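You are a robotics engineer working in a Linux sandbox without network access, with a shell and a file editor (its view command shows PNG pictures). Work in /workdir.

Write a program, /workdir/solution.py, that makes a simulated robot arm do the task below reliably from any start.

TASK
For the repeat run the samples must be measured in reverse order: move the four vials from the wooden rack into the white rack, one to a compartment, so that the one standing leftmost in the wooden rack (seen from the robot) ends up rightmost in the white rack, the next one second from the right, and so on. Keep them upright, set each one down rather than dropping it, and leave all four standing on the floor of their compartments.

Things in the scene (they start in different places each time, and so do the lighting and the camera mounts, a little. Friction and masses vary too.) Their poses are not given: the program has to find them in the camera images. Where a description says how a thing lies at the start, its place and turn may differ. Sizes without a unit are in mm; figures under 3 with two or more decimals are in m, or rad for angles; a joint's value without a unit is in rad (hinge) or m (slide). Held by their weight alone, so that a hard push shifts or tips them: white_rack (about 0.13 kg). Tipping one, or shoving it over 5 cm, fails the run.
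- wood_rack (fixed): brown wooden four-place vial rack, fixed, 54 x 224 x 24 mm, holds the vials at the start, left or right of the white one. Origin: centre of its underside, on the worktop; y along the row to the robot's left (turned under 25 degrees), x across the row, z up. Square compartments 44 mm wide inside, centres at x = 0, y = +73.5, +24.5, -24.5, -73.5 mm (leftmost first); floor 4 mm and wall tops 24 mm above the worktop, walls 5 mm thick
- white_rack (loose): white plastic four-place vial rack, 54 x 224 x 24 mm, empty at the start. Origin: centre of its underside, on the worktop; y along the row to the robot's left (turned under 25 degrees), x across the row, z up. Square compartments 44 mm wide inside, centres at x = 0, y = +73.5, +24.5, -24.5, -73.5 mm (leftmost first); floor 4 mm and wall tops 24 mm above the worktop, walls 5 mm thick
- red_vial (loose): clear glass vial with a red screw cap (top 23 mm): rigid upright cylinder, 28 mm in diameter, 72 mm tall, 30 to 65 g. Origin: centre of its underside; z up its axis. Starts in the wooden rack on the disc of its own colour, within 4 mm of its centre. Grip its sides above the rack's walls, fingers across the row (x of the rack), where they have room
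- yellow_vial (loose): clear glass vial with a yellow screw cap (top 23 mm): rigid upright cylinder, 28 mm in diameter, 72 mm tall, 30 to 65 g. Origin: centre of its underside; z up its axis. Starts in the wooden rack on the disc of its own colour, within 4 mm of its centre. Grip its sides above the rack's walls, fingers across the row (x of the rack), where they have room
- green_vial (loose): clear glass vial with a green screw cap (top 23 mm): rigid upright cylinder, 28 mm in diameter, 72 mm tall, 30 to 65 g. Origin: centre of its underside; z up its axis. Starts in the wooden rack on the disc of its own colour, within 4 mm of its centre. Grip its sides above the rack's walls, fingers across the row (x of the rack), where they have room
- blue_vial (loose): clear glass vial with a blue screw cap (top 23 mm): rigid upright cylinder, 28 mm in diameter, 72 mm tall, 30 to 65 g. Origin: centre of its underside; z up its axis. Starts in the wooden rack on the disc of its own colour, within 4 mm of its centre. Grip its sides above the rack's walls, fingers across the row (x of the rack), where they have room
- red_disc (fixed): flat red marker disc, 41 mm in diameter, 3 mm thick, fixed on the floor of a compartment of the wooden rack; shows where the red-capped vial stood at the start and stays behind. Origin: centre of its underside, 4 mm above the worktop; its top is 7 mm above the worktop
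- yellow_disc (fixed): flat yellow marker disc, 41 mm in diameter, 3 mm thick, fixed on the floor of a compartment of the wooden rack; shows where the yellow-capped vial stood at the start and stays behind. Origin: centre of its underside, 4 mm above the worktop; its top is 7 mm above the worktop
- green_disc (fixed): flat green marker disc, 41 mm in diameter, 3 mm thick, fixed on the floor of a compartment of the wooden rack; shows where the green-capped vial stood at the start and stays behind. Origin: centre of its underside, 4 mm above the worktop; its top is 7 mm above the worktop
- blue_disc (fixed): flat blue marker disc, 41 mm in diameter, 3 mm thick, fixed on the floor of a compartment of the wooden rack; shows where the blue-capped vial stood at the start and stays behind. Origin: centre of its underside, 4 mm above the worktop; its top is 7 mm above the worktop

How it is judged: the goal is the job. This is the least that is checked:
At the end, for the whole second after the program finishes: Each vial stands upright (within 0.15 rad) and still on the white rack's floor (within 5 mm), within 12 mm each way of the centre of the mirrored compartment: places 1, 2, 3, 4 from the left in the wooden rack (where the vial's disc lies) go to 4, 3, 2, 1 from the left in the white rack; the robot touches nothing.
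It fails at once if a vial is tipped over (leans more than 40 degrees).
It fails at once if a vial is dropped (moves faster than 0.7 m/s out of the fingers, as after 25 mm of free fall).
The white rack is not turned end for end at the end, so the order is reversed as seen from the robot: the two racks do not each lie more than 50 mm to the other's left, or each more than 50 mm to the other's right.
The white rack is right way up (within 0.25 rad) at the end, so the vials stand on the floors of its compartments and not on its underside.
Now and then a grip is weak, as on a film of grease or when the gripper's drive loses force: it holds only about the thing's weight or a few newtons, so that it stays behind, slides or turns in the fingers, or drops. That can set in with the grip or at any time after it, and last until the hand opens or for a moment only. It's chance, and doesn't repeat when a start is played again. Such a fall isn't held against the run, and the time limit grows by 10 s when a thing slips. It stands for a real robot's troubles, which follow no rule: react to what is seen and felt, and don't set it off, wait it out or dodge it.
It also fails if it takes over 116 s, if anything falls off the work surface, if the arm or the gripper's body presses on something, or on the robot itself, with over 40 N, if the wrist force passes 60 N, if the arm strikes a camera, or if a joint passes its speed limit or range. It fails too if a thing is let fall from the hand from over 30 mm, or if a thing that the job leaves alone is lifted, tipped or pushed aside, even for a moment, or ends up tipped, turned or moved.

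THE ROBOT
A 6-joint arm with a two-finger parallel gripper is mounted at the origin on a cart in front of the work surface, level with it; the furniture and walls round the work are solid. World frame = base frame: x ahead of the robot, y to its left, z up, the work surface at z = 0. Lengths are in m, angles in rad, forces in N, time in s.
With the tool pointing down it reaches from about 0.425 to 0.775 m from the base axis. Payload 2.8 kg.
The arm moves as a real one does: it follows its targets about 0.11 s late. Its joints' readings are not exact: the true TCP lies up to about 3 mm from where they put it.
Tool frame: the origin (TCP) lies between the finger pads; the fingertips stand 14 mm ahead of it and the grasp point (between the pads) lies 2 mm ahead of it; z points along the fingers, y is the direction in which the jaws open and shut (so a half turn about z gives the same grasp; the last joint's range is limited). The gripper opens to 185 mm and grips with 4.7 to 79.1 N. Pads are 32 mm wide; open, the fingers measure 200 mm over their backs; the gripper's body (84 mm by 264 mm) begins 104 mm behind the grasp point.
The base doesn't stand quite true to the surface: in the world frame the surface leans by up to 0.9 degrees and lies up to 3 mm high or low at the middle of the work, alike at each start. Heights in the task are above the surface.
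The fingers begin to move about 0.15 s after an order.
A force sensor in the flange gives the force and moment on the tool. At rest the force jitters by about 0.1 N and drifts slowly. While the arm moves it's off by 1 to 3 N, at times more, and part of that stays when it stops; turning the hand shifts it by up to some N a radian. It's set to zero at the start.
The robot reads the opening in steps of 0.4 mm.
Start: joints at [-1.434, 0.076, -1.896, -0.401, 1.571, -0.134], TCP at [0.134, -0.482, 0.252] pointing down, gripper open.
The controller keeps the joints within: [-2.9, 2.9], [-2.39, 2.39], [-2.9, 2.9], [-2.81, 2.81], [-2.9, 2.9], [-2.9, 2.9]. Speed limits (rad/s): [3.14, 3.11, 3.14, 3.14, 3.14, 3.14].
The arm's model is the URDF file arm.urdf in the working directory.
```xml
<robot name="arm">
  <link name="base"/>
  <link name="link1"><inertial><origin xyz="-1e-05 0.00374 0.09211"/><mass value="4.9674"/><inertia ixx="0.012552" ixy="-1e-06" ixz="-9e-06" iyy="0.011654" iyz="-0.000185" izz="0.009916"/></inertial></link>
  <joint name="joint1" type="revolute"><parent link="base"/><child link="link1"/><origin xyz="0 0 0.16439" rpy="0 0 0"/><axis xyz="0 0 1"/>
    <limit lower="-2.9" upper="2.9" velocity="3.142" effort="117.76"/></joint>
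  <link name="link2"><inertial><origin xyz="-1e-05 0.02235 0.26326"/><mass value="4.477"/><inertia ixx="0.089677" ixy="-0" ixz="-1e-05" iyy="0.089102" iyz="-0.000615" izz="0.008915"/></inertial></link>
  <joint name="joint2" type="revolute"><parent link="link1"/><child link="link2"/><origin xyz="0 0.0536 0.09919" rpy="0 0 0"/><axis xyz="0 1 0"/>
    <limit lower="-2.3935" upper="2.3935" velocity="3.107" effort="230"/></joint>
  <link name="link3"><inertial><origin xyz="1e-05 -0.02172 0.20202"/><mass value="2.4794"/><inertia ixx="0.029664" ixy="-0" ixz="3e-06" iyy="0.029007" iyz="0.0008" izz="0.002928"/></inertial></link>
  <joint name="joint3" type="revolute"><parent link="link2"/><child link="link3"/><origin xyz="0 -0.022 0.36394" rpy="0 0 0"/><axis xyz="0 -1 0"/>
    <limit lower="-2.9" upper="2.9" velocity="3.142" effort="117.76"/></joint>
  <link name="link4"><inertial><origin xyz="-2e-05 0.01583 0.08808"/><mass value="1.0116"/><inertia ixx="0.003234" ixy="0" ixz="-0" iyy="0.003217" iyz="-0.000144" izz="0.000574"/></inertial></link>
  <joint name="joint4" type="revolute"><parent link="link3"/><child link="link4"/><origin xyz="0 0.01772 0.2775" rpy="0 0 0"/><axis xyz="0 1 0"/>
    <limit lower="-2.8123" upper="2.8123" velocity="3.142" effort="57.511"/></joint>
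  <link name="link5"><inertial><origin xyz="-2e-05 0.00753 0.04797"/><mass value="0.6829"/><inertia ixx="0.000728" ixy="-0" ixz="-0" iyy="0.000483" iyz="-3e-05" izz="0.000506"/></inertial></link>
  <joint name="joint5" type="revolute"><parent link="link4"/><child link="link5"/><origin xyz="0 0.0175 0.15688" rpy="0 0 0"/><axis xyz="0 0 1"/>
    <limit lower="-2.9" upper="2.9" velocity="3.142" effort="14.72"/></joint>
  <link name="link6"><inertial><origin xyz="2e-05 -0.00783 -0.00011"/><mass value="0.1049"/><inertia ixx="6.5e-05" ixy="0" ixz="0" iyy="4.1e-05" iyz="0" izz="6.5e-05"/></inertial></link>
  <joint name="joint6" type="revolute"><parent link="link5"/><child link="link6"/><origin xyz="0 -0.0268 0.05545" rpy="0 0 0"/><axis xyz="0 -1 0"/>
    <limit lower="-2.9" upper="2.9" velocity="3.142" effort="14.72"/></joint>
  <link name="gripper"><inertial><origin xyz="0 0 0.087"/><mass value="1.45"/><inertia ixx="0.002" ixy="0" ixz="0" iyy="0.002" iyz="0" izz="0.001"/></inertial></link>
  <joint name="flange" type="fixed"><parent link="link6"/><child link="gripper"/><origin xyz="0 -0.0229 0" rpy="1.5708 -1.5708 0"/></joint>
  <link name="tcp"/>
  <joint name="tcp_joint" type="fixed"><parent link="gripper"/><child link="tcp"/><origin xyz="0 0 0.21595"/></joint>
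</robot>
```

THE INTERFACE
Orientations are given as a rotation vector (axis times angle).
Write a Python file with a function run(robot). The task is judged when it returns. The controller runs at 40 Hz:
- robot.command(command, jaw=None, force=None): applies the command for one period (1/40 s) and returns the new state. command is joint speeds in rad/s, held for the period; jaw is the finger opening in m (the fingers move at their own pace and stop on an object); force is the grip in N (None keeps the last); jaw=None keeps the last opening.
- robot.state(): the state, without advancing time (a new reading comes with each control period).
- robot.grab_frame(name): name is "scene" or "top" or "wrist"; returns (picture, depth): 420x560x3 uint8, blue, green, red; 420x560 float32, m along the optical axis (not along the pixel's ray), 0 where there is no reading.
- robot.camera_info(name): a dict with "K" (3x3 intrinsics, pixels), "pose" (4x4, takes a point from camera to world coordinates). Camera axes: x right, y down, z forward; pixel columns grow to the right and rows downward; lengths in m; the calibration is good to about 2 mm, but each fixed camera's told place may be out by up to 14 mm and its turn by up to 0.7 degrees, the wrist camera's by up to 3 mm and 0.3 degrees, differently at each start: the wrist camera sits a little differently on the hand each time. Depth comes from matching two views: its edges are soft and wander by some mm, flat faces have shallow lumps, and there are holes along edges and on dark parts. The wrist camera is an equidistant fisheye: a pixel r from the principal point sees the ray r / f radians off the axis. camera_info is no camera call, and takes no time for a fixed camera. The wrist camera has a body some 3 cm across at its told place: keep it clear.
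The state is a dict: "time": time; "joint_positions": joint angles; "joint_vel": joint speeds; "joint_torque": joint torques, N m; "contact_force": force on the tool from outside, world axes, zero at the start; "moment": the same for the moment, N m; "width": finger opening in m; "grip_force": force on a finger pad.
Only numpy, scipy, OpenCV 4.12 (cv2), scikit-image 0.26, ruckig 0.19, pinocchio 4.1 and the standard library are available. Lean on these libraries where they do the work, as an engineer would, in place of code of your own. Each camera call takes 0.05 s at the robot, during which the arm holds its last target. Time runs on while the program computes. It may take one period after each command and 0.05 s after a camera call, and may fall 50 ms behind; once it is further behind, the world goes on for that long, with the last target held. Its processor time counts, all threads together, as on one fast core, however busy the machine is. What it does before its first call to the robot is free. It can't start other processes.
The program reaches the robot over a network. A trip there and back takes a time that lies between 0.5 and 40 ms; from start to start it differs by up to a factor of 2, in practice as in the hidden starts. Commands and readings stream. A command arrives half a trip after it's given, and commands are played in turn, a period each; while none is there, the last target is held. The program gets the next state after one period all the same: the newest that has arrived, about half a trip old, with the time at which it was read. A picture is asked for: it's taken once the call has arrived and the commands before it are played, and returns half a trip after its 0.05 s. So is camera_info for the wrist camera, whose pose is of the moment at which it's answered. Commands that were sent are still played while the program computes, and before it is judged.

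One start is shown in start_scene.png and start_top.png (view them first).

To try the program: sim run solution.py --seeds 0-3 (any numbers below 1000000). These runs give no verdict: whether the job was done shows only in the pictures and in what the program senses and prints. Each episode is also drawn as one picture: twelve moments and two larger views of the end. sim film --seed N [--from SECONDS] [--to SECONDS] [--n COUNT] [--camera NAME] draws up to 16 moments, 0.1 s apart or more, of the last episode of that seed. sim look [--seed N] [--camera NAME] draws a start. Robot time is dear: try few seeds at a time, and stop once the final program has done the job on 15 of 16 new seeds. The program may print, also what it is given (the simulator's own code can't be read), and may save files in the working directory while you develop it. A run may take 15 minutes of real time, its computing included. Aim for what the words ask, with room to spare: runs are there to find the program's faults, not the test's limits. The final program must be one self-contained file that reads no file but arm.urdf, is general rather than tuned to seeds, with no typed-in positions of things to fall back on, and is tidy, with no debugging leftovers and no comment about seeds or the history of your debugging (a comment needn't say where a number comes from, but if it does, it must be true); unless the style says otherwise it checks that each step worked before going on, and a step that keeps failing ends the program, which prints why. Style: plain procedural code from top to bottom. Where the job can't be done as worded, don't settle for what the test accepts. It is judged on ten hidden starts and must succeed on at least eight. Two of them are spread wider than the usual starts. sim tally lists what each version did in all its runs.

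View /workdir/start_scene.png

View /workdir/start_top.png

```bash
cd /workdir; ls -la; sim --help; cat arm.urdf | head -5; nproc
```

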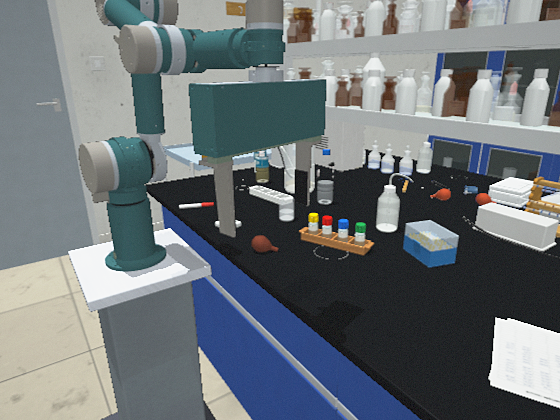

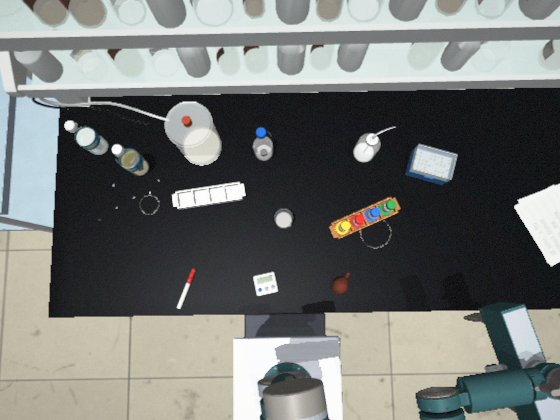

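```text
total 780
drwxr-xr-x  3 agent agent   4096 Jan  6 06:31 .
drwxr-xr-x 23 root  root    4096 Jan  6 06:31 ..
-rw-r--r--  1 agent agent   3038 Jan  1  1970 arm.urdf
drwxr-xr-x  2 agent agent   4096 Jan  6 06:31 pics
-rw-r--r--  1 agent agent 406109 Jan  1  1970 start_scene.png
-rw-r--r--  1 agent agent 371508 Jan  1  1970 start_top.png
usage: sim [-h] {run,look,film,tally} ...

positional arguments:
  {run,look,film,tally}

options:
  -h, --help            show this help message and exit
<robot name="arm">
  <link name="base"/>
  <link name="link1"><inertial><origin xyz="-1e-05 0.00374 0.09211"/><mass value="4.9674"/><inertia ixx="0.012552" ixy="-1e-06" ixz="-9e-06" iyy="0.011654" iyz="-0.000185" izz="0.009916"/></inertial></link>
  <joint name="joint1" type="revolute"><parent link="base"/><child link="link1"/><origin xyz="0 0 0.16439" rpy="0 0 0"/><axis xyz="0 0 1"/>
    <limit lower="-2.9" upper="2.9" velocity="3.142" effort="117.76"/></joint>
4
```

```bash
cd /workdir; for c in run look film tally; do sim $c --help; done; for s in 1 2 3 4 5 6; do sim look --seed $s --camera top; done; ls pics
```

```text
usage: sim run [-h] [--seeds SEEDS] [--film] program

positional arguments:
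  program

options:
  -h, --help     show this help message and exit
  --seeds SEEDS
  --film
usage: sim look [-h] [--seed SEED] [--camera CAMERA]

options:
  -h, --help       show this help message and exit
  --seed SEED
  --camera CAMERA
usage: sim film [-h] [--seed SEED] [--from START] [--to STOP] [--n N]
                [--camera CAMERA]

options:
  -h, --help       show this help message and exit
  --seed SEED
  --from START
  --to STOP
  --n N
  --camera CAMERA
usage: sim tally [-h] [program]

positional arguments:
  program

options:
  -h, --help  show this help message and exit
picture: /workdir/pics/look_1.png
picture: /workdir/pics/look_2.png
picture: /workdir/pics/look_3.png
picture: /workdir/pics/look_4.png
picture: /workdir/pics/look_5.png
picture: /workdir/pics/look_6.png
look_1.png
look_2.png
look_3.png
look_4.png
look_5.png
look_6.png
```

```bash
cd /workdir; for s in 7 8 9 10 11 12; do sim look --seed $s --camera top >/dev/null; done; python3 -c "
import cv2,numpy as np
im=[cv2.imread(f'pics/look_{i}.png') for i in range(1,13)]
print(im[0].shape)
im=[cv2.resize(i,(560,420)) for i in im]
cv2.imwrite('m.png',np.vstack([np.hstack(im[i:i+3]) for i in (0,3,6,9)]))"
```

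View /workdir/m.png

```text
(420, 560, 3)
```

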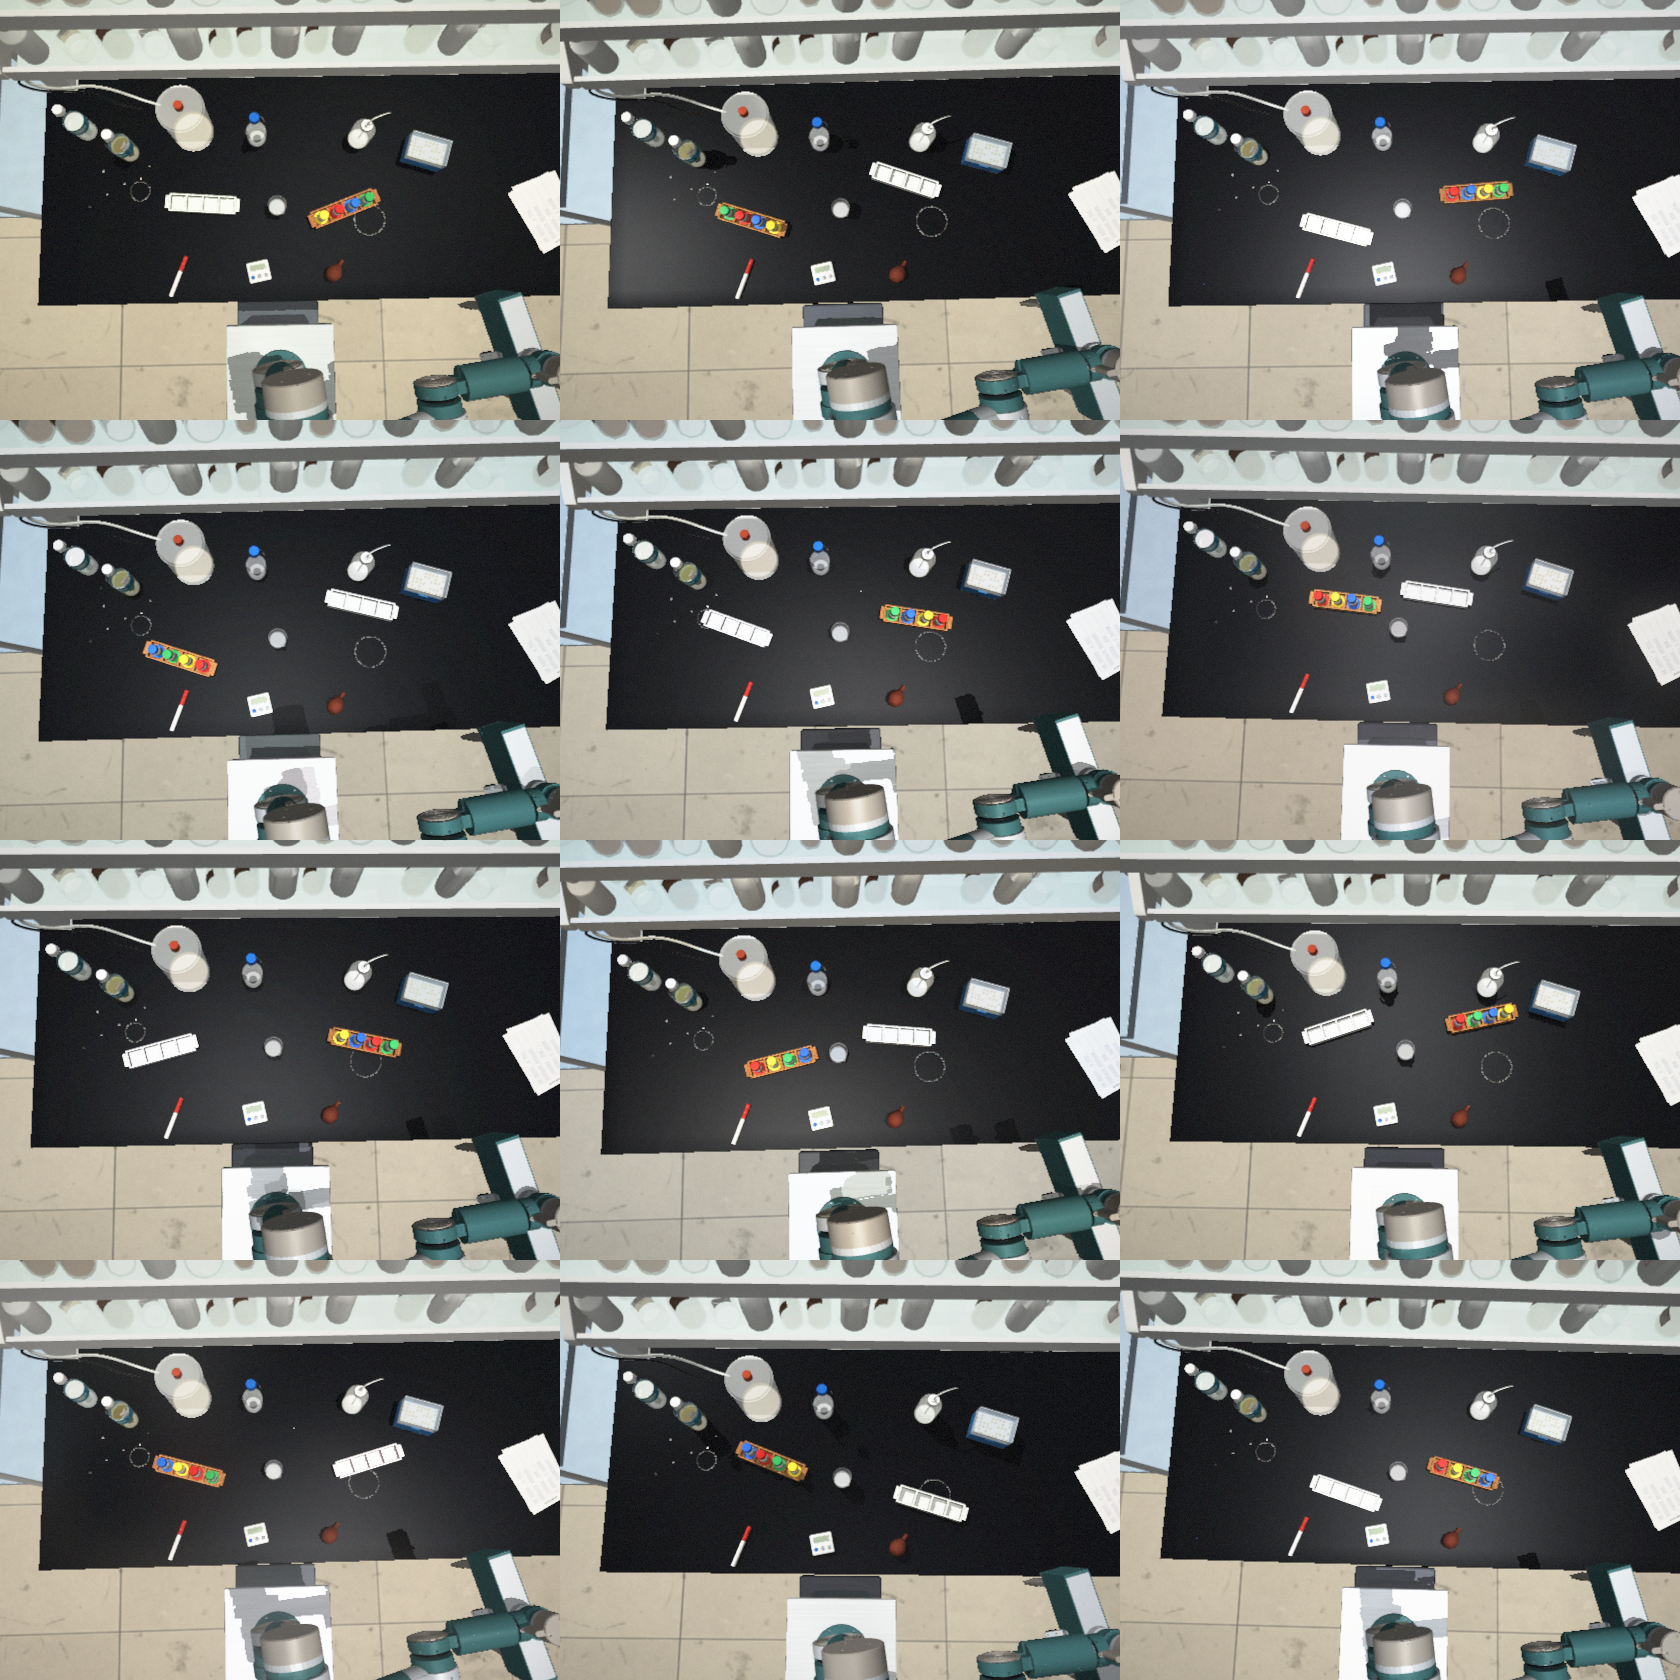

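```bash
cd /workdir; mkdir -p dev; cat > dev/p0.py <<'E'
import numpy as np, pickle, time
def run(robot):
    d={}
    for n in ("top","scene","wrist"):
        d[n]=(robot.grab_frame(n),robot.camera_info(n))
        print(n,d[n][1])
    d['s']=robot.state(); print(d['s'])
    pickle.dump(d,open('dev/p0.pkl','wb'))
E
sim run dev/p0.py --seeds 9; ls dev pics
```

```text
seed 9: ran (1.52 s)
  peaks (forces smoothed over 0.04 s; joint_speed as a share of its limit): {'wrist_N': 0.16, 'joint_speed': 0.0}
  printed:
    top {'K': array([[441.26059586,   0.        , 276.96752826],
           [  0.        , 441.26059586, 214.24855918],
           [  0.        ,   0.        ,   1.        ]]), 'pose': array([[ 0.00701743, -0.98939825,  0.14505814,  0.31012053],
           [-0.99996393, -0.00624909,  0.00575177,  0.02437821],
           [-0.00478431, -0.14509327, -0.98940641,  1.3611382 ],
           [ 0.        ,  0.        ,  0.        ,  1.        ]])}
    scene {'K': array([[394.94384903,   0.        , 283.01503435],
           [  0.        , 394.94384903, 211.75874925],
           [  0.        ,   0.        ,   1.        ]]), 'pose': array([[ 0.82232194, -0.1829576 ,  0.53880714, -0.23708687],
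           [-0.56901712, -0.26027705,  0.78004831, -1.03042599],
           [-0.00247663, -0.94804134, -0.31813753,  0.48785234],
           [ 0.        ,  0.        ,  0.        ,  1.        ]])}
    wrist {'K': array([[325.1922621 ,   0.        , 277.50644265],
           [  0.        , 325.1922621 , 207.23087621],
           [  0.        ,   0.        ,   1.        ]]), 'pose': array([[-9.63526540e-01, -2.59180479e-01, -6.66489834e-02,
             1.49044911e-01],
           [-2.67612574e-01,  9.32846647e-01,  2.41206641e-01,
            -5.62586412e-01],
           [-3.42771930e-04,  2.50245106e-01, -9.68182457e-01,
             4.47908314e-01],
           [ 0.00000000e+00,  0.00000000e+00,  0.00000000e+00,
             1.00000000e+00]])}
    {'time': 0.2083, 'joint_positions': array([-1.43400384,  0.07674997, -1.89645003, -0.40047636,  1.57079994,
           -0.13400523]), 'joint_vel': array([ 0.0038783 ,  0.00011781, -0.0007471 , -0.00054776,  0.00224617,
            0.00064083]), 'joint_torque': array([ 8.03799105e-02, -2.93602048e+01,  2.48679280e+01, -5.38131704e+00,
           -1.10974465e-02,  1.09212822e-02]), 'contact_force': array([-0.13348351,  0.07748132,  0.07288557]), 'moment': array([0.00816795, 0.01325377, 0.00162734]), 'grip_force': 0.0, 'width': 0.18460000000000001}
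1 run
dev:
p0.pkl
p0.py

pics:
look_1.png
look_10.png
look_11.png
look_12.png
look_2.png
look_3.png
look_4.png
look_5.png
look_6.png
look_7.png
look_8.png
look_9.png
```

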